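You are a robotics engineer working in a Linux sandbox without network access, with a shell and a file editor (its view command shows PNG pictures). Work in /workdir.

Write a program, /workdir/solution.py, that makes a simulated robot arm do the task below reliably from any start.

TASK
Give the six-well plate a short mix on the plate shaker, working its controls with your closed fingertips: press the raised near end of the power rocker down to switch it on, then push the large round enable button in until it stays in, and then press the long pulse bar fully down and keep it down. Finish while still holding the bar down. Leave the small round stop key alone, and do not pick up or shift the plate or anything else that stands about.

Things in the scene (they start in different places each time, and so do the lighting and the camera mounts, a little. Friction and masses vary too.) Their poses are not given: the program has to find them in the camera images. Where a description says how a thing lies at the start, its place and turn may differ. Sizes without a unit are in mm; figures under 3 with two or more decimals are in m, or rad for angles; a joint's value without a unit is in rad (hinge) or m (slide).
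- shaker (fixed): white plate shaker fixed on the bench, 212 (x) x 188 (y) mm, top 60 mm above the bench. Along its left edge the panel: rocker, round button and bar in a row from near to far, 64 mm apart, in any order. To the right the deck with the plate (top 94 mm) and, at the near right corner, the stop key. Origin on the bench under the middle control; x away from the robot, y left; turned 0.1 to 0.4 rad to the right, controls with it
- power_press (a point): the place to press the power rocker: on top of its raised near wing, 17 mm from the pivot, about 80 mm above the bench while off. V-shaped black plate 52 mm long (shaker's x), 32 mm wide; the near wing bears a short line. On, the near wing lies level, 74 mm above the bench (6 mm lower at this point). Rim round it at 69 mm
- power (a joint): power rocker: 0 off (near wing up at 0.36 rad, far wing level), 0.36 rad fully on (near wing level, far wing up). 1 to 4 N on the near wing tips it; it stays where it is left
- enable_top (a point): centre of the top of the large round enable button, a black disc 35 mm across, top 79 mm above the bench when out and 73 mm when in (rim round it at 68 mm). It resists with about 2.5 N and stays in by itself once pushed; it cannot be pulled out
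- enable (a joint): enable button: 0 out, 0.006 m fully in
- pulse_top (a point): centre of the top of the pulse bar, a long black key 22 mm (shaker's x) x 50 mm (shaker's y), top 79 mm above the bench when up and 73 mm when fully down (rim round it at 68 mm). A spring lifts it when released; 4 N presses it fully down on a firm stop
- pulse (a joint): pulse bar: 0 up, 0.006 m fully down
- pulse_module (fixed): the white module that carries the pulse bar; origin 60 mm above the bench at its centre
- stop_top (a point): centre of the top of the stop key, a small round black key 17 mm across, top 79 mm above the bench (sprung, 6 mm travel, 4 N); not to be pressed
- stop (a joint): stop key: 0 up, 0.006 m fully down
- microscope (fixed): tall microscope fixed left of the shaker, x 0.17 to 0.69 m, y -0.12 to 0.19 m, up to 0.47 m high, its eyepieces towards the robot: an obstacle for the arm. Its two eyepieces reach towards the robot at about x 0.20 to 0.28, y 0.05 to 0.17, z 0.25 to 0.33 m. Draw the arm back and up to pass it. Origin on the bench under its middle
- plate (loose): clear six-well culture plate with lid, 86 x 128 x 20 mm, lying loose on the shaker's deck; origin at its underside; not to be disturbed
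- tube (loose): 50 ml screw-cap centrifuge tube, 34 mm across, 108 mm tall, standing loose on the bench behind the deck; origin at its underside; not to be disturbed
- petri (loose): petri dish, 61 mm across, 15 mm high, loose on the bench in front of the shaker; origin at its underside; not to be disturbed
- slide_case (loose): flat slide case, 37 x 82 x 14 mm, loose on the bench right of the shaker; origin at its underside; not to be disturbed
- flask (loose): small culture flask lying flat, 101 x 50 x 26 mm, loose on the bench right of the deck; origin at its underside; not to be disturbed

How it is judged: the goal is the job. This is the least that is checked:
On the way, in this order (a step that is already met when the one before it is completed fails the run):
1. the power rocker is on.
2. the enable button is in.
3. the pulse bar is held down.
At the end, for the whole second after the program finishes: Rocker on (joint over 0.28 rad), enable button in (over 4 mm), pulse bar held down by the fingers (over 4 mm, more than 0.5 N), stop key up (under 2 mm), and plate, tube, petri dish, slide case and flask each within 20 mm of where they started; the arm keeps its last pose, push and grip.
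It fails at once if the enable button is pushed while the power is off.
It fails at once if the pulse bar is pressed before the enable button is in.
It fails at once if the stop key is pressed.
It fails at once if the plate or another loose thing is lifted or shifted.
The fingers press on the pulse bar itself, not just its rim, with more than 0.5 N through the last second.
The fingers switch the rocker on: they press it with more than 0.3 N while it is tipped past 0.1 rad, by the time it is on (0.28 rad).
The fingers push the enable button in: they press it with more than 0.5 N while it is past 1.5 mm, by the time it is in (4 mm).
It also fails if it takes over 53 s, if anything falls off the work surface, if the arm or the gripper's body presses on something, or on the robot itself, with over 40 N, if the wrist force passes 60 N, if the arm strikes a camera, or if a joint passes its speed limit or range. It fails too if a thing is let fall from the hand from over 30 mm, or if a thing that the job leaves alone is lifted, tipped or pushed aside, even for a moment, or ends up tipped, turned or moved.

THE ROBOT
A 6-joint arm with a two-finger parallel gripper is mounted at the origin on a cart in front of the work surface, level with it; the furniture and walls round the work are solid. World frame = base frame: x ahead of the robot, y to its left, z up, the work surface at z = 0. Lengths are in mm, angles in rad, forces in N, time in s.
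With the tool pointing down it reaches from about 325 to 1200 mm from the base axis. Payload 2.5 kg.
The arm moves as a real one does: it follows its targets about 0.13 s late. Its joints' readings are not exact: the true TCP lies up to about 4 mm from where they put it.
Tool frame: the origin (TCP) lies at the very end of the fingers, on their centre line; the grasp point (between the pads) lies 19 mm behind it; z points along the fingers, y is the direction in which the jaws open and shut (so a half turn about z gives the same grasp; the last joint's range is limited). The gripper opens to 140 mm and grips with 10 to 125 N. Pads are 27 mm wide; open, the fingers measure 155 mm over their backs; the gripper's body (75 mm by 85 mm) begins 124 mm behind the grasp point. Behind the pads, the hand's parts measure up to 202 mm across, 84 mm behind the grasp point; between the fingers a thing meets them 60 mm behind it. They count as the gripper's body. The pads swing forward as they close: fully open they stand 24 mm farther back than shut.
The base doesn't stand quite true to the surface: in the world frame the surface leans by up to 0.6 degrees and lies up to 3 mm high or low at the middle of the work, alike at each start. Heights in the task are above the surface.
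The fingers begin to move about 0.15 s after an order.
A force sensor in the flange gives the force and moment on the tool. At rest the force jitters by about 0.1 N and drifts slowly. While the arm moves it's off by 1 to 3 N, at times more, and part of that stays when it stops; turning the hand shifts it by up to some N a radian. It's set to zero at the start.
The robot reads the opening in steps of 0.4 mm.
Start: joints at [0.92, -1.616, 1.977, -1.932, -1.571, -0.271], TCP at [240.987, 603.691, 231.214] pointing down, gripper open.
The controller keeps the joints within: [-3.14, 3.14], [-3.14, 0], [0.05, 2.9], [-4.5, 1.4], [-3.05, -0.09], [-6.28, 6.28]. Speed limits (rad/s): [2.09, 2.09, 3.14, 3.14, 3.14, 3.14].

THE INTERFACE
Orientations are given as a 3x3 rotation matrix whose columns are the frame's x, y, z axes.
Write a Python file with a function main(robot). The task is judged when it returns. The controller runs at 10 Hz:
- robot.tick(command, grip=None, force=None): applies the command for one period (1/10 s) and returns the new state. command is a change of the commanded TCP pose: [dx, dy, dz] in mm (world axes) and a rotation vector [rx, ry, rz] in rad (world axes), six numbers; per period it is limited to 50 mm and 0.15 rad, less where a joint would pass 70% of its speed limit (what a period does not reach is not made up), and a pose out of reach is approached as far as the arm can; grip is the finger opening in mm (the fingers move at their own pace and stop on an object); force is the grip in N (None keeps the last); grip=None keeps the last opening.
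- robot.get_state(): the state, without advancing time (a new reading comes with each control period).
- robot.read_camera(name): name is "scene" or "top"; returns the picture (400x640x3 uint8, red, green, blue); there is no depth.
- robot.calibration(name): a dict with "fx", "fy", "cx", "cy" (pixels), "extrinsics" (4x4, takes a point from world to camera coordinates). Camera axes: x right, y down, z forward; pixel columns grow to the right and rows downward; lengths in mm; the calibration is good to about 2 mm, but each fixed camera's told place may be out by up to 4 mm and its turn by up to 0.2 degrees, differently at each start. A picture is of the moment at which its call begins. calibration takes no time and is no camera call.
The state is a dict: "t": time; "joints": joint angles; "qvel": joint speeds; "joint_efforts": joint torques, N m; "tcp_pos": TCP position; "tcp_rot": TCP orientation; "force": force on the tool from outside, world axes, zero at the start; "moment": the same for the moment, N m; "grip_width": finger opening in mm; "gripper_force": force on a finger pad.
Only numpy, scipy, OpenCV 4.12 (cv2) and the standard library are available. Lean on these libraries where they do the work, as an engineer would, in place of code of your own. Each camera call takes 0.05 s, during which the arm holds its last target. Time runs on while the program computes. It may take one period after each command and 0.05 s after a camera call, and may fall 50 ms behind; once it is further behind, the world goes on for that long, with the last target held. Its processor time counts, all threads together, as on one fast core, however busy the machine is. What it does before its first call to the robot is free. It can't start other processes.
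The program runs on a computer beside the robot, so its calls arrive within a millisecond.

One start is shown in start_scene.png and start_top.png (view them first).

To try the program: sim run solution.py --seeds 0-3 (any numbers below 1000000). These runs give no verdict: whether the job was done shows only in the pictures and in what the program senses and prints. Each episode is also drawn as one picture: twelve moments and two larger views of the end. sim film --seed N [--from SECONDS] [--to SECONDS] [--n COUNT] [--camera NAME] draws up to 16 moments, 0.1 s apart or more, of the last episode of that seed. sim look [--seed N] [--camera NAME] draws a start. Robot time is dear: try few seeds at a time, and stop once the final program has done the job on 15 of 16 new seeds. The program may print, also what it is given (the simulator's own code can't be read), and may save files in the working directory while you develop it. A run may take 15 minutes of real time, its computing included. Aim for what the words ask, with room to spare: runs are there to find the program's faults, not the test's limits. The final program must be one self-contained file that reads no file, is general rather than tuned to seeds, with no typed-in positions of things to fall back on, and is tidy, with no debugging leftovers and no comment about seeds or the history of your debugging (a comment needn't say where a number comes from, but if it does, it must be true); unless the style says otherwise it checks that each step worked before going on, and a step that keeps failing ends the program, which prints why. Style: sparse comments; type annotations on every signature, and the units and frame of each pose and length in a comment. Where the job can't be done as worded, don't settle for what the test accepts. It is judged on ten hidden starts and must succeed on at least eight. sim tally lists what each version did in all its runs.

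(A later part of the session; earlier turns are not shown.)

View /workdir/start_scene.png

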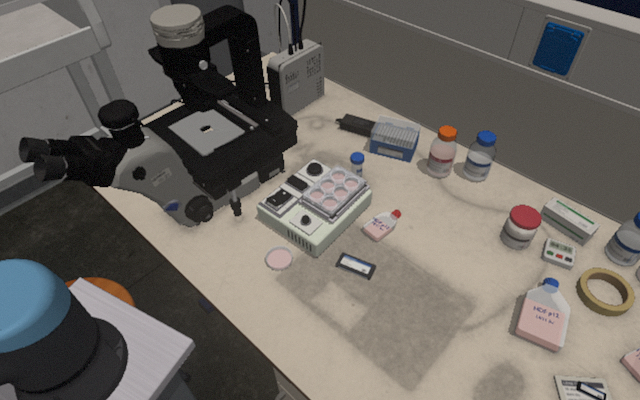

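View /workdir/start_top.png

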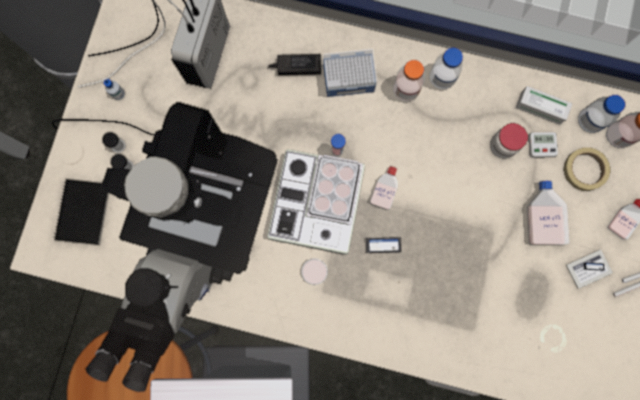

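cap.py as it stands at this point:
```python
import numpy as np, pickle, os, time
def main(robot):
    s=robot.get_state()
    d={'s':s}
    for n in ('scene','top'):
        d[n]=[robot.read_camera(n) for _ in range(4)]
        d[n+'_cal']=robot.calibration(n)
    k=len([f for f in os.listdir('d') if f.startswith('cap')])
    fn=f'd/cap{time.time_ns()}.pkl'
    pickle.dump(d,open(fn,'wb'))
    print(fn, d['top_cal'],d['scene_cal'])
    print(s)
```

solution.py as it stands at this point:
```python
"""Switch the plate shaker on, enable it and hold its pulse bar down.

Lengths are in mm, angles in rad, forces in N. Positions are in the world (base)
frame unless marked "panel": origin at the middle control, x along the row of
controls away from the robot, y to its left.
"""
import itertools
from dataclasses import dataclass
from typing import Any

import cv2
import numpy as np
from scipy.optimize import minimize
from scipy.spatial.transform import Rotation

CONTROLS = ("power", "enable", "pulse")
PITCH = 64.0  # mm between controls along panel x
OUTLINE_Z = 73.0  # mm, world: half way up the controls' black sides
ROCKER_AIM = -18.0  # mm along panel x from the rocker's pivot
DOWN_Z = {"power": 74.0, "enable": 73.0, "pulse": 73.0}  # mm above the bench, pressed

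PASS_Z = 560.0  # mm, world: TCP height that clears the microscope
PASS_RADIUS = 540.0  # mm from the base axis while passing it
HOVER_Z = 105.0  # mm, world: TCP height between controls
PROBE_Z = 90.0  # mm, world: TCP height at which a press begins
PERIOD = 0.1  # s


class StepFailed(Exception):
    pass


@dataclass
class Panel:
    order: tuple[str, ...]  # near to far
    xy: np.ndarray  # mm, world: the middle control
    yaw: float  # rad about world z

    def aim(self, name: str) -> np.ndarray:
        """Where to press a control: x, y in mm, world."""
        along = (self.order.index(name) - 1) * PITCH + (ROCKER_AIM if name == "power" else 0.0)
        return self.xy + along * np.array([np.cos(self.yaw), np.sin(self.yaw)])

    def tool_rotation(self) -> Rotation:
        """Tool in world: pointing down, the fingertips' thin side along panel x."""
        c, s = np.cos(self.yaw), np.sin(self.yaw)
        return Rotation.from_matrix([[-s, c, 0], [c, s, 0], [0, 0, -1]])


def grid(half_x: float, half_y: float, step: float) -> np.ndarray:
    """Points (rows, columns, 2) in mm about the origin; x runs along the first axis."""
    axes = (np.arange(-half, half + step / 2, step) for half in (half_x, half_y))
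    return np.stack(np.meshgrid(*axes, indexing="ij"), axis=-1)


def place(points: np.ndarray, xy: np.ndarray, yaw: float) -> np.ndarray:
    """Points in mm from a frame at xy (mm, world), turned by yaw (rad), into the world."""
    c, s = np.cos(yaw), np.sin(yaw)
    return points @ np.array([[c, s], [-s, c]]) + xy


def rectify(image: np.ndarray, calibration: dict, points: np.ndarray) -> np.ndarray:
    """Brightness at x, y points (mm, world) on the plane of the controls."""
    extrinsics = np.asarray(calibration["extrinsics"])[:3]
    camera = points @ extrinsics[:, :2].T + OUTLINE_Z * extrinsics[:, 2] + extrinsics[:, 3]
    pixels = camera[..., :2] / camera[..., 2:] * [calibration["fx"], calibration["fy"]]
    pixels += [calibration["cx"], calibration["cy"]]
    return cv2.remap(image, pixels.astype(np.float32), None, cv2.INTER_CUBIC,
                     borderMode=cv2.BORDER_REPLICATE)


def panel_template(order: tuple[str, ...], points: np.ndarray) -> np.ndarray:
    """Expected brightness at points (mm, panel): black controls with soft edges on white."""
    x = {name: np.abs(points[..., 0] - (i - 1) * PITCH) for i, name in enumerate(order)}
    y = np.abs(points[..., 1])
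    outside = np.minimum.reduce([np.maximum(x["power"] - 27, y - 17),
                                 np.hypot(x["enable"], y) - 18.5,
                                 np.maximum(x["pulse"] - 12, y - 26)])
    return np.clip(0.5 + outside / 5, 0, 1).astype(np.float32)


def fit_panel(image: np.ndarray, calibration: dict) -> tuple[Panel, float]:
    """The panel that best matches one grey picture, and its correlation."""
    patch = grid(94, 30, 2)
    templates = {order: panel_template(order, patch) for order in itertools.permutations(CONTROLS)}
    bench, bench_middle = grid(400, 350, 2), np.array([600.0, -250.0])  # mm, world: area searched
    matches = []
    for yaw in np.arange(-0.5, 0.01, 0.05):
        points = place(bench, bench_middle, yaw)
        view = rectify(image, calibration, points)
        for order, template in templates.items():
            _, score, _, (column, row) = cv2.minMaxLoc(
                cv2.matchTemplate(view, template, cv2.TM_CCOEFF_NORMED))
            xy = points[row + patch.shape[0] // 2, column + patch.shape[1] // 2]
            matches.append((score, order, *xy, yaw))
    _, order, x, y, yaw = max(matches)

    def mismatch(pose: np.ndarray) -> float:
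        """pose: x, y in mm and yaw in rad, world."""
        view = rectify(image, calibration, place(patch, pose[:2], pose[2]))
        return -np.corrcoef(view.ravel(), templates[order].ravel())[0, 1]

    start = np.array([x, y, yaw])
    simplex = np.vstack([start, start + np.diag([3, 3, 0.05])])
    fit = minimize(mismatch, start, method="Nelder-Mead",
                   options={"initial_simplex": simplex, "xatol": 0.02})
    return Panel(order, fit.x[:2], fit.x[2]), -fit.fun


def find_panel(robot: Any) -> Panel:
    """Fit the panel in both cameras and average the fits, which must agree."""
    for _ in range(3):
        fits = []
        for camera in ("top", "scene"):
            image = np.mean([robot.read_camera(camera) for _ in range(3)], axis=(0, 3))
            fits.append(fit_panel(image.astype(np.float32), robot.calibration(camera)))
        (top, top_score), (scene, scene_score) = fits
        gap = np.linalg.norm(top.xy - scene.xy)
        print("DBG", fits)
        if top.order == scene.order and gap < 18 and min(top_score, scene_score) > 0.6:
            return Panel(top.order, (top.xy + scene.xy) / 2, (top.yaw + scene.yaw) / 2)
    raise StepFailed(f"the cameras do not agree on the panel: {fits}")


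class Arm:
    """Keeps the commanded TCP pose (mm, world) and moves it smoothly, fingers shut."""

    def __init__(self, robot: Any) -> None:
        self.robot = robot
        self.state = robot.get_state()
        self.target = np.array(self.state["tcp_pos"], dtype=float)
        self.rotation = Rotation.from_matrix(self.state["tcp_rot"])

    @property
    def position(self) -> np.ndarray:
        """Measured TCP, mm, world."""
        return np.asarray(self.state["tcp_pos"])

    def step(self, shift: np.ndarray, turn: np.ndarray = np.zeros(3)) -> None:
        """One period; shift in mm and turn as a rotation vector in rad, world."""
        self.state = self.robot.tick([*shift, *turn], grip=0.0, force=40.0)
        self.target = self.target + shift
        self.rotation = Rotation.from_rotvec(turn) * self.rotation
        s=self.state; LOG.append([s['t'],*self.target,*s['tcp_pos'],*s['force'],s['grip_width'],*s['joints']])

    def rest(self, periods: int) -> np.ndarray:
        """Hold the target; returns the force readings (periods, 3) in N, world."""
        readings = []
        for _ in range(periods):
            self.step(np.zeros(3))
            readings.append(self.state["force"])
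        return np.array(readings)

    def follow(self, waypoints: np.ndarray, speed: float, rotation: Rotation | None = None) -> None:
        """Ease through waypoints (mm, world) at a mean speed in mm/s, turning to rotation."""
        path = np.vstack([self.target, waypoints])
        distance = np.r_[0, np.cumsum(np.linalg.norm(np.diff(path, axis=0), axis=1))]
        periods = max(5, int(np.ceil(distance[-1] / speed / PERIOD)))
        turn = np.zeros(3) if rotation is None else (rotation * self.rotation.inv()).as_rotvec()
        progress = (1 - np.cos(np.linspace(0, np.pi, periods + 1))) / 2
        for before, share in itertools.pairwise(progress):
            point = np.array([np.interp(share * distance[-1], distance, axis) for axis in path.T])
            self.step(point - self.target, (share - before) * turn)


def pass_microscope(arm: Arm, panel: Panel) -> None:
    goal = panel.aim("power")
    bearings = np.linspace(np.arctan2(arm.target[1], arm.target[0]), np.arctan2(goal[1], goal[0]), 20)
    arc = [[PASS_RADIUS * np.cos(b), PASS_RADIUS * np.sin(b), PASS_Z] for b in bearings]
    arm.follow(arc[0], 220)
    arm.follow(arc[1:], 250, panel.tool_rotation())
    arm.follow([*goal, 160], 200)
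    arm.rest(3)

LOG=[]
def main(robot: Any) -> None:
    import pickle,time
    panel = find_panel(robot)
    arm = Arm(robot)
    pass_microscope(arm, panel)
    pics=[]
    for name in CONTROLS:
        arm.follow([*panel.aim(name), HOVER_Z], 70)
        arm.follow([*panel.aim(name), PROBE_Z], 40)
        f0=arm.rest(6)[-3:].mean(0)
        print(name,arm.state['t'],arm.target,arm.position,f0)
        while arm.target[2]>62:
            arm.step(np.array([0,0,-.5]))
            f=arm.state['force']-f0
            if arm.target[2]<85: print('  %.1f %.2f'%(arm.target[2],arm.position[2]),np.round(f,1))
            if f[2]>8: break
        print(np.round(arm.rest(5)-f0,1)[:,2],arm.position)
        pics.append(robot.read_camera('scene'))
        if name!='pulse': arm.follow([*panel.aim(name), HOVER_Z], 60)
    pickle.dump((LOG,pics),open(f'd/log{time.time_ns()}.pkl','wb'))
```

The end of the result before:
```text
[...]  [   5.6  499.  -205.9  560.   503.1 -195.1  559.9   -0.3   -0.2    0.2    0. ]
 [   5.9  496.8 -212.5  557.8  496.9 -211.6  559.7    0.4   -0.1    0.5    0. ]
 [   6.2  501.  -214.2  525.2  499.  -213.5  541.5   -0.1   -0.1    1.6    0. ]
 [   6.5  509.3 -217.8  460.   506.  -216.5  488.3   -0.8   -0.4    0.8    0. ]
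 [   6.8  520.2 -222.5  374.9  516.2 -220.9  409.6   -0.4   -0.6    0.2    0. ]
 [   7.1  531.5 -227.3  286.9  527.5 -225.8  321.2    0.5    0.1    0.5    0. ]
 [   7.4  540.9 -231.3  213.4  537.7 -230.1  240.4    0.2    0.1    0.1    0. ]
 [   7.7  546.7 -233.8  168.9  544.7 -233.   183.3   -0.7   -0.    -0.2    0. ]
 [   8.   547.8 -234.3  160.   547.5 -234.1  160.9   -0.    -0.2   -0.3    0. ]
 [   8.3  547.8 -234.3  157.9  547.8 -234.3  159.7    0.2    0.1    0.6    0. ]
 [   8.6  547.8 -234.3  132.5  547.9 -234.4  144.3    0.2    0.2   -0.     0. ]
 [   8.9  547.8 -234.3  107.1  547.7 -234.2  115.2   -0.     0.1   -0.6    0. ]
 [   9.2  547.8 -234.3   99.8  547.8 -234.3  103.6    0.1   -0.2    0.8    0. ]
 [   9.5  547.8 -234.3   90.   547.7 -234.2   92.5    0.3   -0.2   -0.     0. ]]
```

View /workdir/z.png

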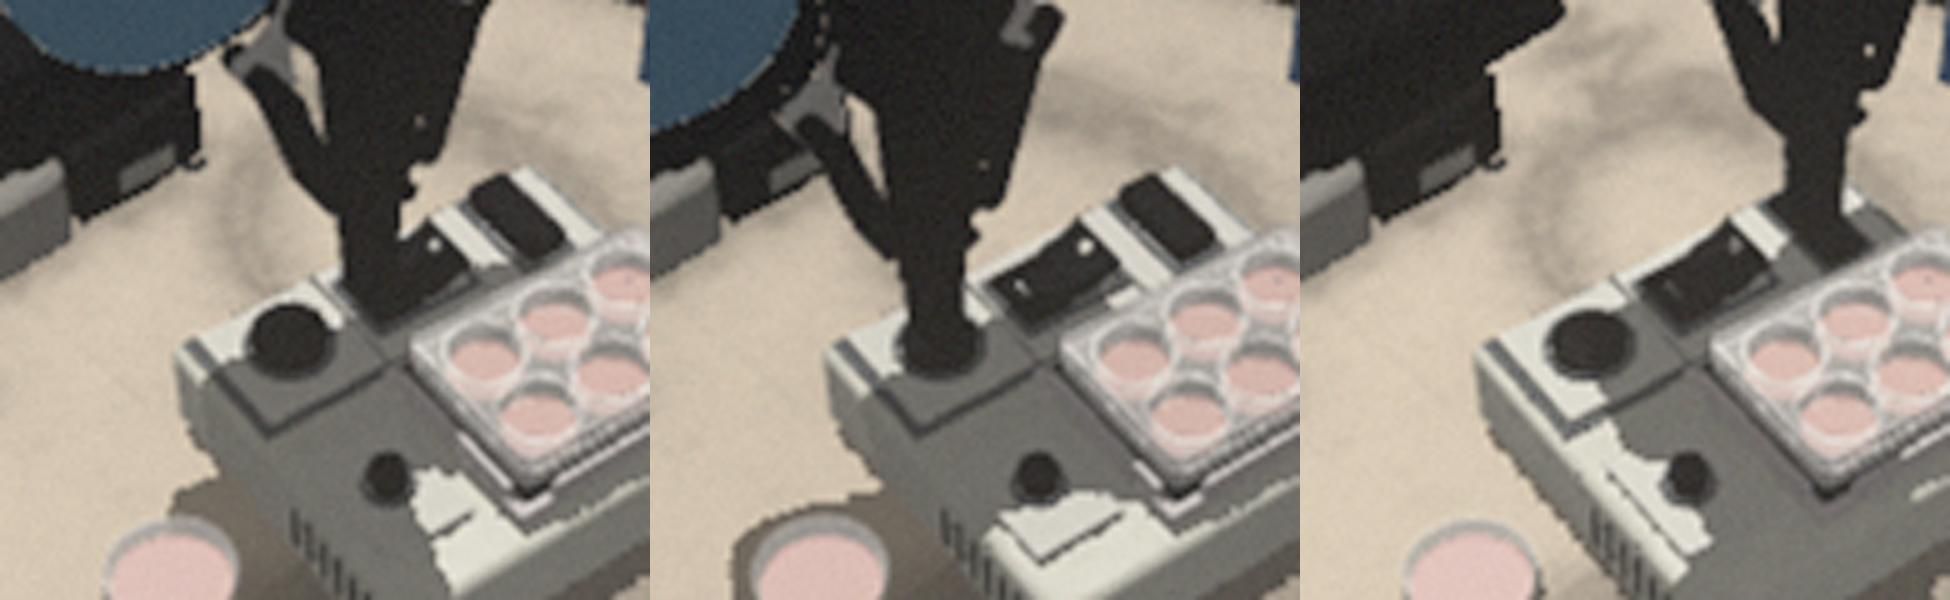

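```bash
cd /workdir
python3 - <<'E'
s=open('solution.py').read()
s=s.replace('''        print("DBG", fits)\n''','')
a=s.index("        s=self.state; LOG"); b=s.index("\n",a)+1
s=s[:a]+'''        if np.linalg.norm(self.state["force"]) > COLLISION_FORCE:
            self.robot.tick([*(self.position - self.target), 0.0, 0.0, 0.0])
            raise StepFailed(f"the hand hit something at {self.position.round()} mm")
'''+s[b:]
s=s[:s.index("def pass_microscope")]
s=s.replace('''PROBE_Z = 90.0  # mm, world: TCP height at which a press begins
PERIOD = 0.1  # s
''','''CREEP = 0.3  # mm per period while pressing
PERIOD = 0.1  # s

STOP_FORCE = 8.0  # N: the control has reached its firm stop
STROKE_FORCE = 0.4  # N: least resistance of a control that is giving way
RELEASED_FORCE = 1.2  # N: most that is felt above a control that stays down
HOLD_FORCE = 6.0  # N: least push that counts as holding the bar fully down
COLLISION_FORCE = 35.0  # N
''')
s=s.replace('''DOWN_Z = {"power": 74.0, "enable": 73.0, "pulse": 73.0}  # mm above the bench, pressed
''','''DOWN_Z = {"power": 74.0, "enable": 73.0, "pulse": 73.0}  # mm above the bench, pressed
TRAVEL = {"power": 9.0, "enable": 6.0, "pulse": 6.0}  # mm, the rocker's at its near edge
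''')
s=s.replace('''    def aim(self, name: str) -> np.ndarray:
        """Where to press a control: x, y in mm, world."""
        along = (self.order.index(name) - 1) * PITCH + (ROCKER_AIM if name == "power" else 0.0)
''','''    def aim(self, name: str, nudge: float = 0.0) -> np.ndarray:
        """Where to press a control: x, y in mm, world; nudge in mm along panel x."""
        along = (self.order.index(name) - 1) * PITCH + nudge
        if name == "power":
            along += ROCKER_AIM
''')
s=s.replace('''class StepFailed(Exception):
    pass''','''class StepFailed(Exception):
    """A step of the job could not be done; the message says why."""''')
s=s.replace('''        """Hold the target; returns the force readings (periods, 3) in N, world."""''','''        """Hold the target; returns the upward force in N, averaged over the last 3 periods."""''').replace("def rest(self, periods: int) -> np.ndarray","def rest(self, periods: int) -> float").replace('''readings.append(self.state["force"])
        return np.array(readings)''','''readings.append(self.state["force"][2])
        return float(np.mean(readings[-3:]))''')
s=s.replace("def follow(self, waypoints: np.ndarray, speed: float, rotation: Rotation | None = None) -> None:","def follow(self, waypoints: ArrayLike, speed: float, rotation: Rotation | None = None) -> None:")
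s=s.replace("import numpy as np\n","import numpy as np\nfrom numpy.typing import ArrayLike\n")
s=s.replace("def step(self, shift: np.ndarray, turn: np.ndarray = np.zeros(3))","def step(self, shift: ArrayLike, turn: ArrayLike = (0.0, 0.0, 0.0))")
s+='''def pass_microscope(arm: Arm, panel: Panel) -> None:
    """Draw back and up, swing over the microscope and come down above the rocker."""
    goal = panel.aim("power")
    first, last = (np.arctan2(point[1], point[0]) for point in (arm.target, goal))
    arc = [[PASS_RADIUS * np.cos(bearing), PASS_RADIUS * np.sin(bearing), PASS_Z]
           for bearing in np.linspace(first, last, 20)]
    legs = [(arc[0], 220, None), (arc[1:], 250, panel.tool_rotation()), ([*goal, HOVER_Z], 200, None)]
    for waypoints, speed, rotation in legs:
        arm.follow(waypoints, speed, rotation)
        arm.rest(3)
        if np.linalg.norm(arm.position - arm.target) > 3:
            raise StepFailed(f"the arm did not reach {arm.target.round()} mm")
    if arm.state["grip_width"] > 2:
        raise StepFailed("the fingers did not close")


def push_to_stop(arm: Arm, tare: float, floor: float) -> float | None:
    """Creep down to a firm stop above floor (mm, world z), with tare the free force in N.

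    Returns the resistance in N over the stroke just above the stop, or None without a stop.
    """
    heights, forces = [], []
    while arm.target[2] > floor:
        arm.step([0.0, 0.0, -CREEP])
        heights.append(arm.position[2])
        forces.append(arm.state["force"][2] - tare)
        if forces[-1] > STOP_FORCE:
            above = np.array(heights) - heights[-1]
            stroke = np.array(forces)[(above > 1.0) & (above < 4.0)]
            return float(np.median(stroke)) if stroke.size else 0.0
    return None


def press(arm: Arm, name: str, xy: np.ndarray, bench_z: float, tolerance: float) -> float:
    """Press a control at xy (mm, world), the bench lying within tolerance (mm) of bench_z.

    Returns the bench height (mm, world z) that its stop implies. The bar is left held down.
    """
    expected = bench_z + DOWN_Z[name]
    arm.follow([*xy, HOVER_Z], 70)
    arm.follow([*xy, expected + TRAVEL[name] + tolerance + 2], 40)
    tare = arm.rest(6)
    resistance = push_to_stop(arm, tare, expected - tolerance - 1)
    held = arm.rest(4) - tare
    stop_z = arm.position[2]
    print(f"{name}: stop at z = {stop_z:.1f} mm, stroke {resistance or 0:.1f} N, push {held:.1f} N")
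    if resistance is None or abs(stop_z - expected) > tolerance:
        raise NotPressed(f"no firm stop near z = {expected:.1f} mm")
    if resistance < STROKE_FORCE:
        raise NotPressed("it was not felt to give way")
    if name == "pulse":
        if arm.rest(5) - tare < HOLD_FORCE:
            raise NotPressed("the push on it faded")
    else:
        arm.follow([*xy, stop_z + 3], 10)
        if arm.rest(5) - tare > RELEASED_FORCE:
            raise NotPressed("it did not stay down")
    return stop_z - DOWN_Z[name]


def operate(arm: Arm, panel: Panel, name: str, bench_z: float, tolerance: float) -> float:
    """As press, trying again a little nearer and a little farther if the press fails."""
    for nudge in (0.0, -5.0, 5.0):
        try:
            return press(arm, name, panel.aim(name, nudge), bench_z, tolerance)
        except NotPressed as fault:
            print(f"{name}: {fault}")
            arm.lift()
    raise StepFailed(f"the {name} control could not be pressed")


def main(robot: Any) -> None:
    try:
        panel = find_panel(robot)
        print(f"panel {panel.order} at {panel.xy.round(1)} mm, yaw {panel.yaw:.2f} rad")
        arm = Arm(robot)
        pass_microscope(arm, panel)
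        bench_z = operate(arm, panel, "power", bench_z=0.0, tolerance=9.0)
        for name in ("enable", "pulse"):
            arm.lift()
            operate(arm, panel, name, bench_z, tolerance=3.0)
        print("done: holding the pulse bar down")
    except StepFailed as failure:
        print(f"stopped: {failure}")
'''
s=s.replace('''            self.step(point - self.target, (share - before) * turn)
''','''            self.step(point - self.target, (share - before) * turn)

    def lift(self) -> None:
        self.follow([*self.target[:2], HOVER_Z], 60)
''')
s=s.replace('''says why."""
''','''says why."""


class NotPressed(Exception):
    """One press did not work and may be tried again."""
''')
open('solution.py','w').write(s)
E
sim run solution.py --seeds 4-7
python3 - <<'E'
import pickle,glob,cv2,numpy as np
d=pickle.load(open(sorted(glob.glob('/workdir/d/cap*.pkl'))[0],'rb'))
a=cv2.resize(np.mean(d['top'],0)[280:400,60:220,::-1],None,fx=5,fy=5);b=cv2.resize(np.mean(d['scene'],0)[100:220,0:160,::-1],None,fx=5,fy=5)
cv2.imwrite('/workdir/z.png',(255*(np.hstack([a,b])/255)**.55).astype('u1'))
E
```

View /workdir/z.png

```text
seed 4: ran (35.18 s, 0.38 s of it while the program computed)
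  peaks (forces smoothed over 0.04 s; joint_speed as a share of its limit): {'wrist_N': 19.0, 'joint_speed': 0.34}
  printed:
    panel ('power', 'pulse', 'enable') at [ 596.2 -199.7] mm, yaw -0.37 rad
    power: stop at z = 75.9 mm, stroke 1.4 N, push 16.6 N
    enable: stop at z = 75.7 mm, stroke 2.2 N, push 12.4 N
    pulse: stop at z = 75.3 mm, stroke 2.6 N, push 13.3 N
    done: holding the pulse bar down
seed 5: ran (35.18 s, 0.38 s of it while the program computed)
  peaks (forces smoothed over 0.04 s; joint_speed as a share of its limit): {'wrist_N': 19.73, 'joint_speed': 0.35}
  printed:
    panel ('enable', 'power', 'pulse') at [ 559.9 -282.6] mm, yaw -0.33 rad
    power: stop at z = 76.8 mm, stroke 1.4 N, push 13.9 N
    enable: stop at z = 75.7 mm, stroke 2.2 N, push 17.3 N
    pulse: stop at z = 76.1 mm, stroke 2.9 N, push 14.5 N
    done: holding the pulse bar down
seed 6: ran (35.58 s, 0.38 s of it while the program computed)
  peaks (forces smoothed over 0.04 s; joint_speed as a share of its limit): {'wrist_N': 18.42, 'joint_speed': 0.34}
  printed:
    panel ('pulse', 'power', 'enable') at [ 617.  -199.2] mm, yaw -0.29 rad
    power: stop at z = 76.2 mm, stroke 1.5 N, push 15.0 N
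    enable: stop at z = 75.6 mm, stroke 2.2 N, push 15.9 N
    pulse: stop at z = 75.1 mm, stroke 3.0 N, push 15.3 N
    done: holding the pulse bar down
seed 7: ran (34.4 s, 0.4 s of it while the program computed)
  peaks (forces smoothed over 0.04 s; joint_speed as a share of its limit): {'wrist_N': 22.28, 'joint_speed': 0.34}
  printed:
    panel ('pulse', 'enable', 'power') at [ 572.1 -175.3] mm, yaw -0.25 rad
    power: stop at z = 76.2 mm, stroke 1.1 N, push 14.1 N
    enable: stop at z = 75.1 mm, stroke 2.2 N, push 17.9 N
    pulse: stop at z = 74.8 mm, stroke 2.5 N, push 19.6 N
    done: holding the pulse bar down
seed 4 drawn, picture: /workdir/pics/film_19_4.png
seed 5 drawn, picture: /workdir/pics/film_19_5.png
seed 6 drawn, picture: /workdir/pics/film_19_6.png
seed 7 drawn, picture: /workdir/pics/film_19_7.png
4 run
```

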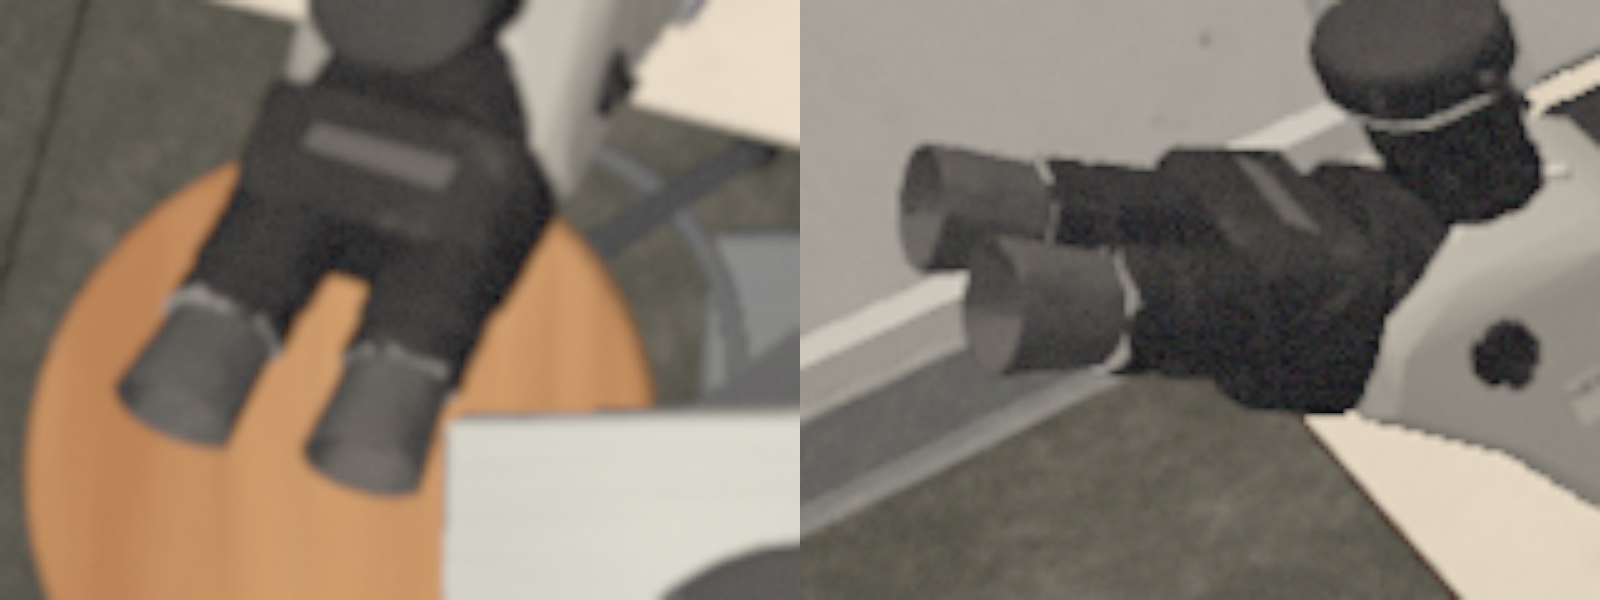

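```bash
cd /workdir; python3 - <<'E'
import pickle,glob,cv2,numpy as np
d=pickle.load(open(sorted(glob.glob('/workdir/d/cap*.pkl'))[0],'rb'))
def P(n):
    c=d[n+'_cal'];return np.array([[c['fx'],0,c['cx']],[0,c['fy'],c['cy']],[0,0,1]])@c['extrinsics'][:3]
tips=[]
for a,b in(((132.5,373),(38.5,160.5)),((94.5,362),(25,141))):
    X=cv2.triangulatePoints(P('top'),P('scene'),np.array(a,float),np.array(b,float));tips.append((X[:3]/X[3]).ravel());print(tips[-1])
def ua(x,y,z=75):
    r=np.hypot(x,y);q1=np.arctan2(y,x)-np.arcsin(174/r);p=np.sqrt(r*r-174**2)-120;h=z+L+117-181;D=np.hypot(p,h)
    a=np.arctan2(h,p)+np.arccos((613**2+D*D-572**2)/(2*613*D))
    o=np.array([-176*np.sin(q1),176*np.cos(q1),181]);u=np.array([np.cos(a)*np.cos(q1),np.cos(a)*np.sin(q1),np.sin(a)])
    return round(q1,2),round(a,2),[np.linalg.norm(np.cross(t-o,u)).round() for t in tips]
L=245
for x,y,z in[(241,604,231),(622,-268.5,75),(678,-217,75),(620,-303,75),(690,-310,75),(480,-270,75),(500,-212,560)]:print(x,y,ua(x,y,z))
Lg,_=pickle.load(open(sorted(glob.glob('d/log*'))[-1],'rb'));print(Lg[-1][-6:])
E
sim film --seed 5 --from 16 --to 35 --n 4 --camera top
```

View /workdir/pics/film_19_5.png

```text
[183.63264345  98.50635564 327.75633976]
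[203.22121633 164.31462759 325.7373015 ]
241 604 (np.float64(0.92), np.float64(1.62), [np.float64(328.0), np.float64(353.0)])
622 -268.5 (np.float64(-0.67), np.float64(1.43), [np.float64(64.0), np.float64(87.0)])
678 -217 (np.float64(-0.56), np.float64(1.38), [np.float64(75.0), np.float64(91.0)])
620 -303 (np.float64(-0.71), np.float64(1.42), [np.float64(55.0), np.float64(85.0)])
690 -310 (np.float64(-0.65), np.float64(1.32), [np.float64(48.0), np.float64(81.0)])
480 -270 (np.float64(-0.83), np.float64(1.65), [np.float64(67.0), np.float64(89.0)])
500 -212 (np.float64(-0.73), np.float64(1.83), [np.float64(109.0), np.float64(113.0)])
[np.float64(-0.6669044200103457), np.float64(-1.4310103960511462), np.float64(2.0951882681420457), np.float64(-2.2357329080562987), np.float64(-1.5709459698144712), np.float64(-1.8070589367299146)]
picture: /workdir/pics/part_0_5.png
```

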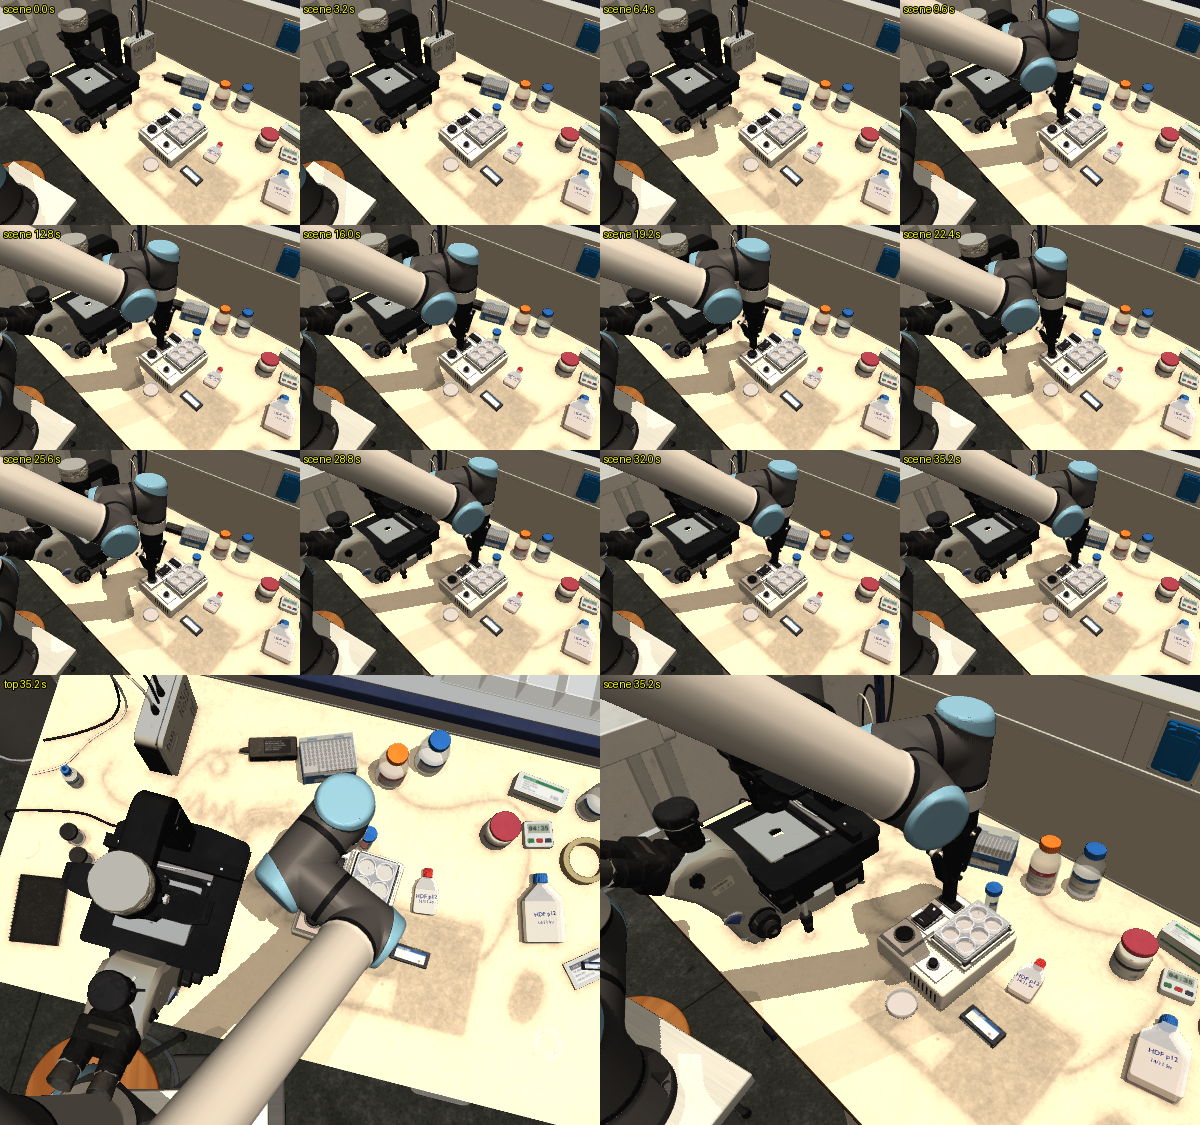

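View /workdir/pics/part_0_5.png

```bash
cd /workdir; python3 - <<'E'
s=open('solution.py').read()
s=s[:s.index('def main')]+'''
def main(robot):
    np.set_printoptions(precision=2,suppress=True,linewidth=200)
    panel=Panel(CONTROLS,np.array([600.,-200.]),-.3)
    arm=Arm(robot);pass_microscope(arm,panel)
    arm.follow([600,-200,130],60)
    ims=[]
    for x,y in [(600,-200),(600,-230),(600,-260),(600,-285),(620,-303),(635,-306),(650,-310),(665,-310),(680,-310)]:
        arm.follow([x,y,130],25);arm.rest(5)
        s=arm.state;print(x,y,arm.position-arm.target,s['joints'][:2],s['joint_efforts'])
        ims.append(np.hstack([robot.read_camera('top')[280:400,60:220],robot.read_camera('scene')[100:220,0:160]]))
        if abs(s['joint_efforts'][0])>25: break
    im=np.vstack([ims[0],ims[4%len(ims)],ims[-1]])[...,::-1]
    cv2.imwrite('z.png',(255*(cv2.resize(im,None,fx=4,fy=4)/255)**.55).astype('u1'))
'''
open('t2.py','w').write(s)
E
sim run t2.py --seeds 5
```

View /workdir/z.png

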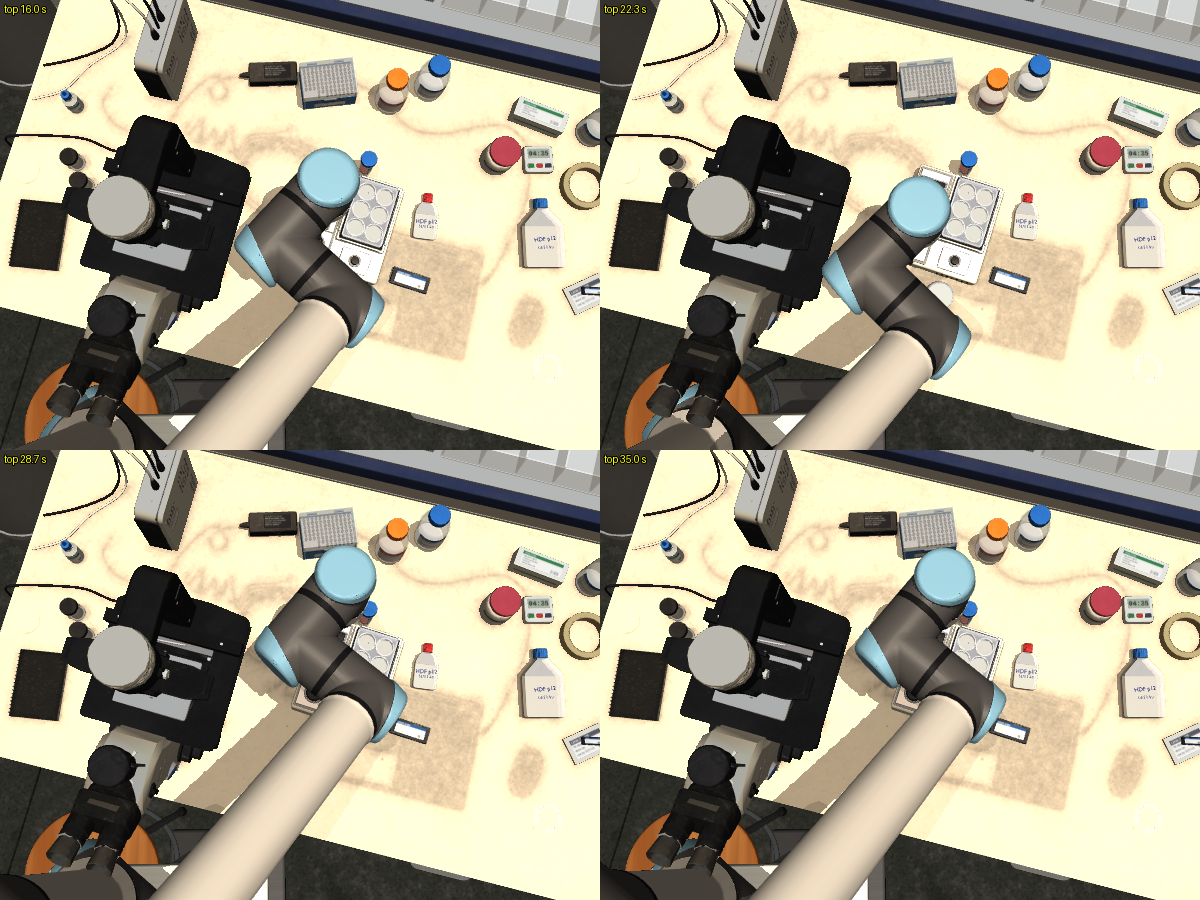

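```text
seed 5: ran (23.99 s, 0.09 s of it while the program computed)
  peaks (forces smoothed over 0.04 s; joint_speed as a share of its limit): {'wrist_N': 1.38, 'joint_speed': 0.34}
  printed:
    600 -200 [ 0.01 -0.   -0.  ] [-0.6  -1.56] [  0.32 -41.81 -40.7   -4.24   0.04   0.02]
    600 -230 [ 0.   -0.02 -0.01] [-0.64 -1.55] [  0.32 -43.5  -40.72  -4.24  -0.    -0.  ]
    600 -260 [-0.01  0.   -0.01] [-0.68 -1.53] [  0.38 -45.38 -40.73  -4.25  -0.01  -0.01]
    600 -285 [ 0.   -0.02 -0.01] [-0.71 -1.51] [  0.34 -47.07 -40.76  -4.27   0.03  -0.02]
    620 -303 [ 0.01 -0.01 -0.  ] [-0.71 -1.47] [  0.36 -51.23 -40.85  -4.28   0.     0.01]
    635 -306 [ 0.   -0.02 -0.  ] [-0.7  -1.45] [  0.4  -53.57 -40.9   -4.26   0.     0.01]
    650 -310 [ 0.01 -0.03 -0.  ] [-0.69 -1.42] [  0.41 -55.95 -41.01  -4.27   0.01  -0.01]
    665 -310 [ 0.01 -0.    0.  ] [-0.68 -1.4 ] [  0.42 -58.1  -41.09  -4.23  -0.01   0.01]
    680 -310 [ 0.01 -0.01 -0.  ] [-0.66 -1.38] [  0.44 -60.22 -41.22  -4.26   0.01   0.01]
seed 5 drawn, picture: /workdir/pics/film_20_5.png
1 run
```

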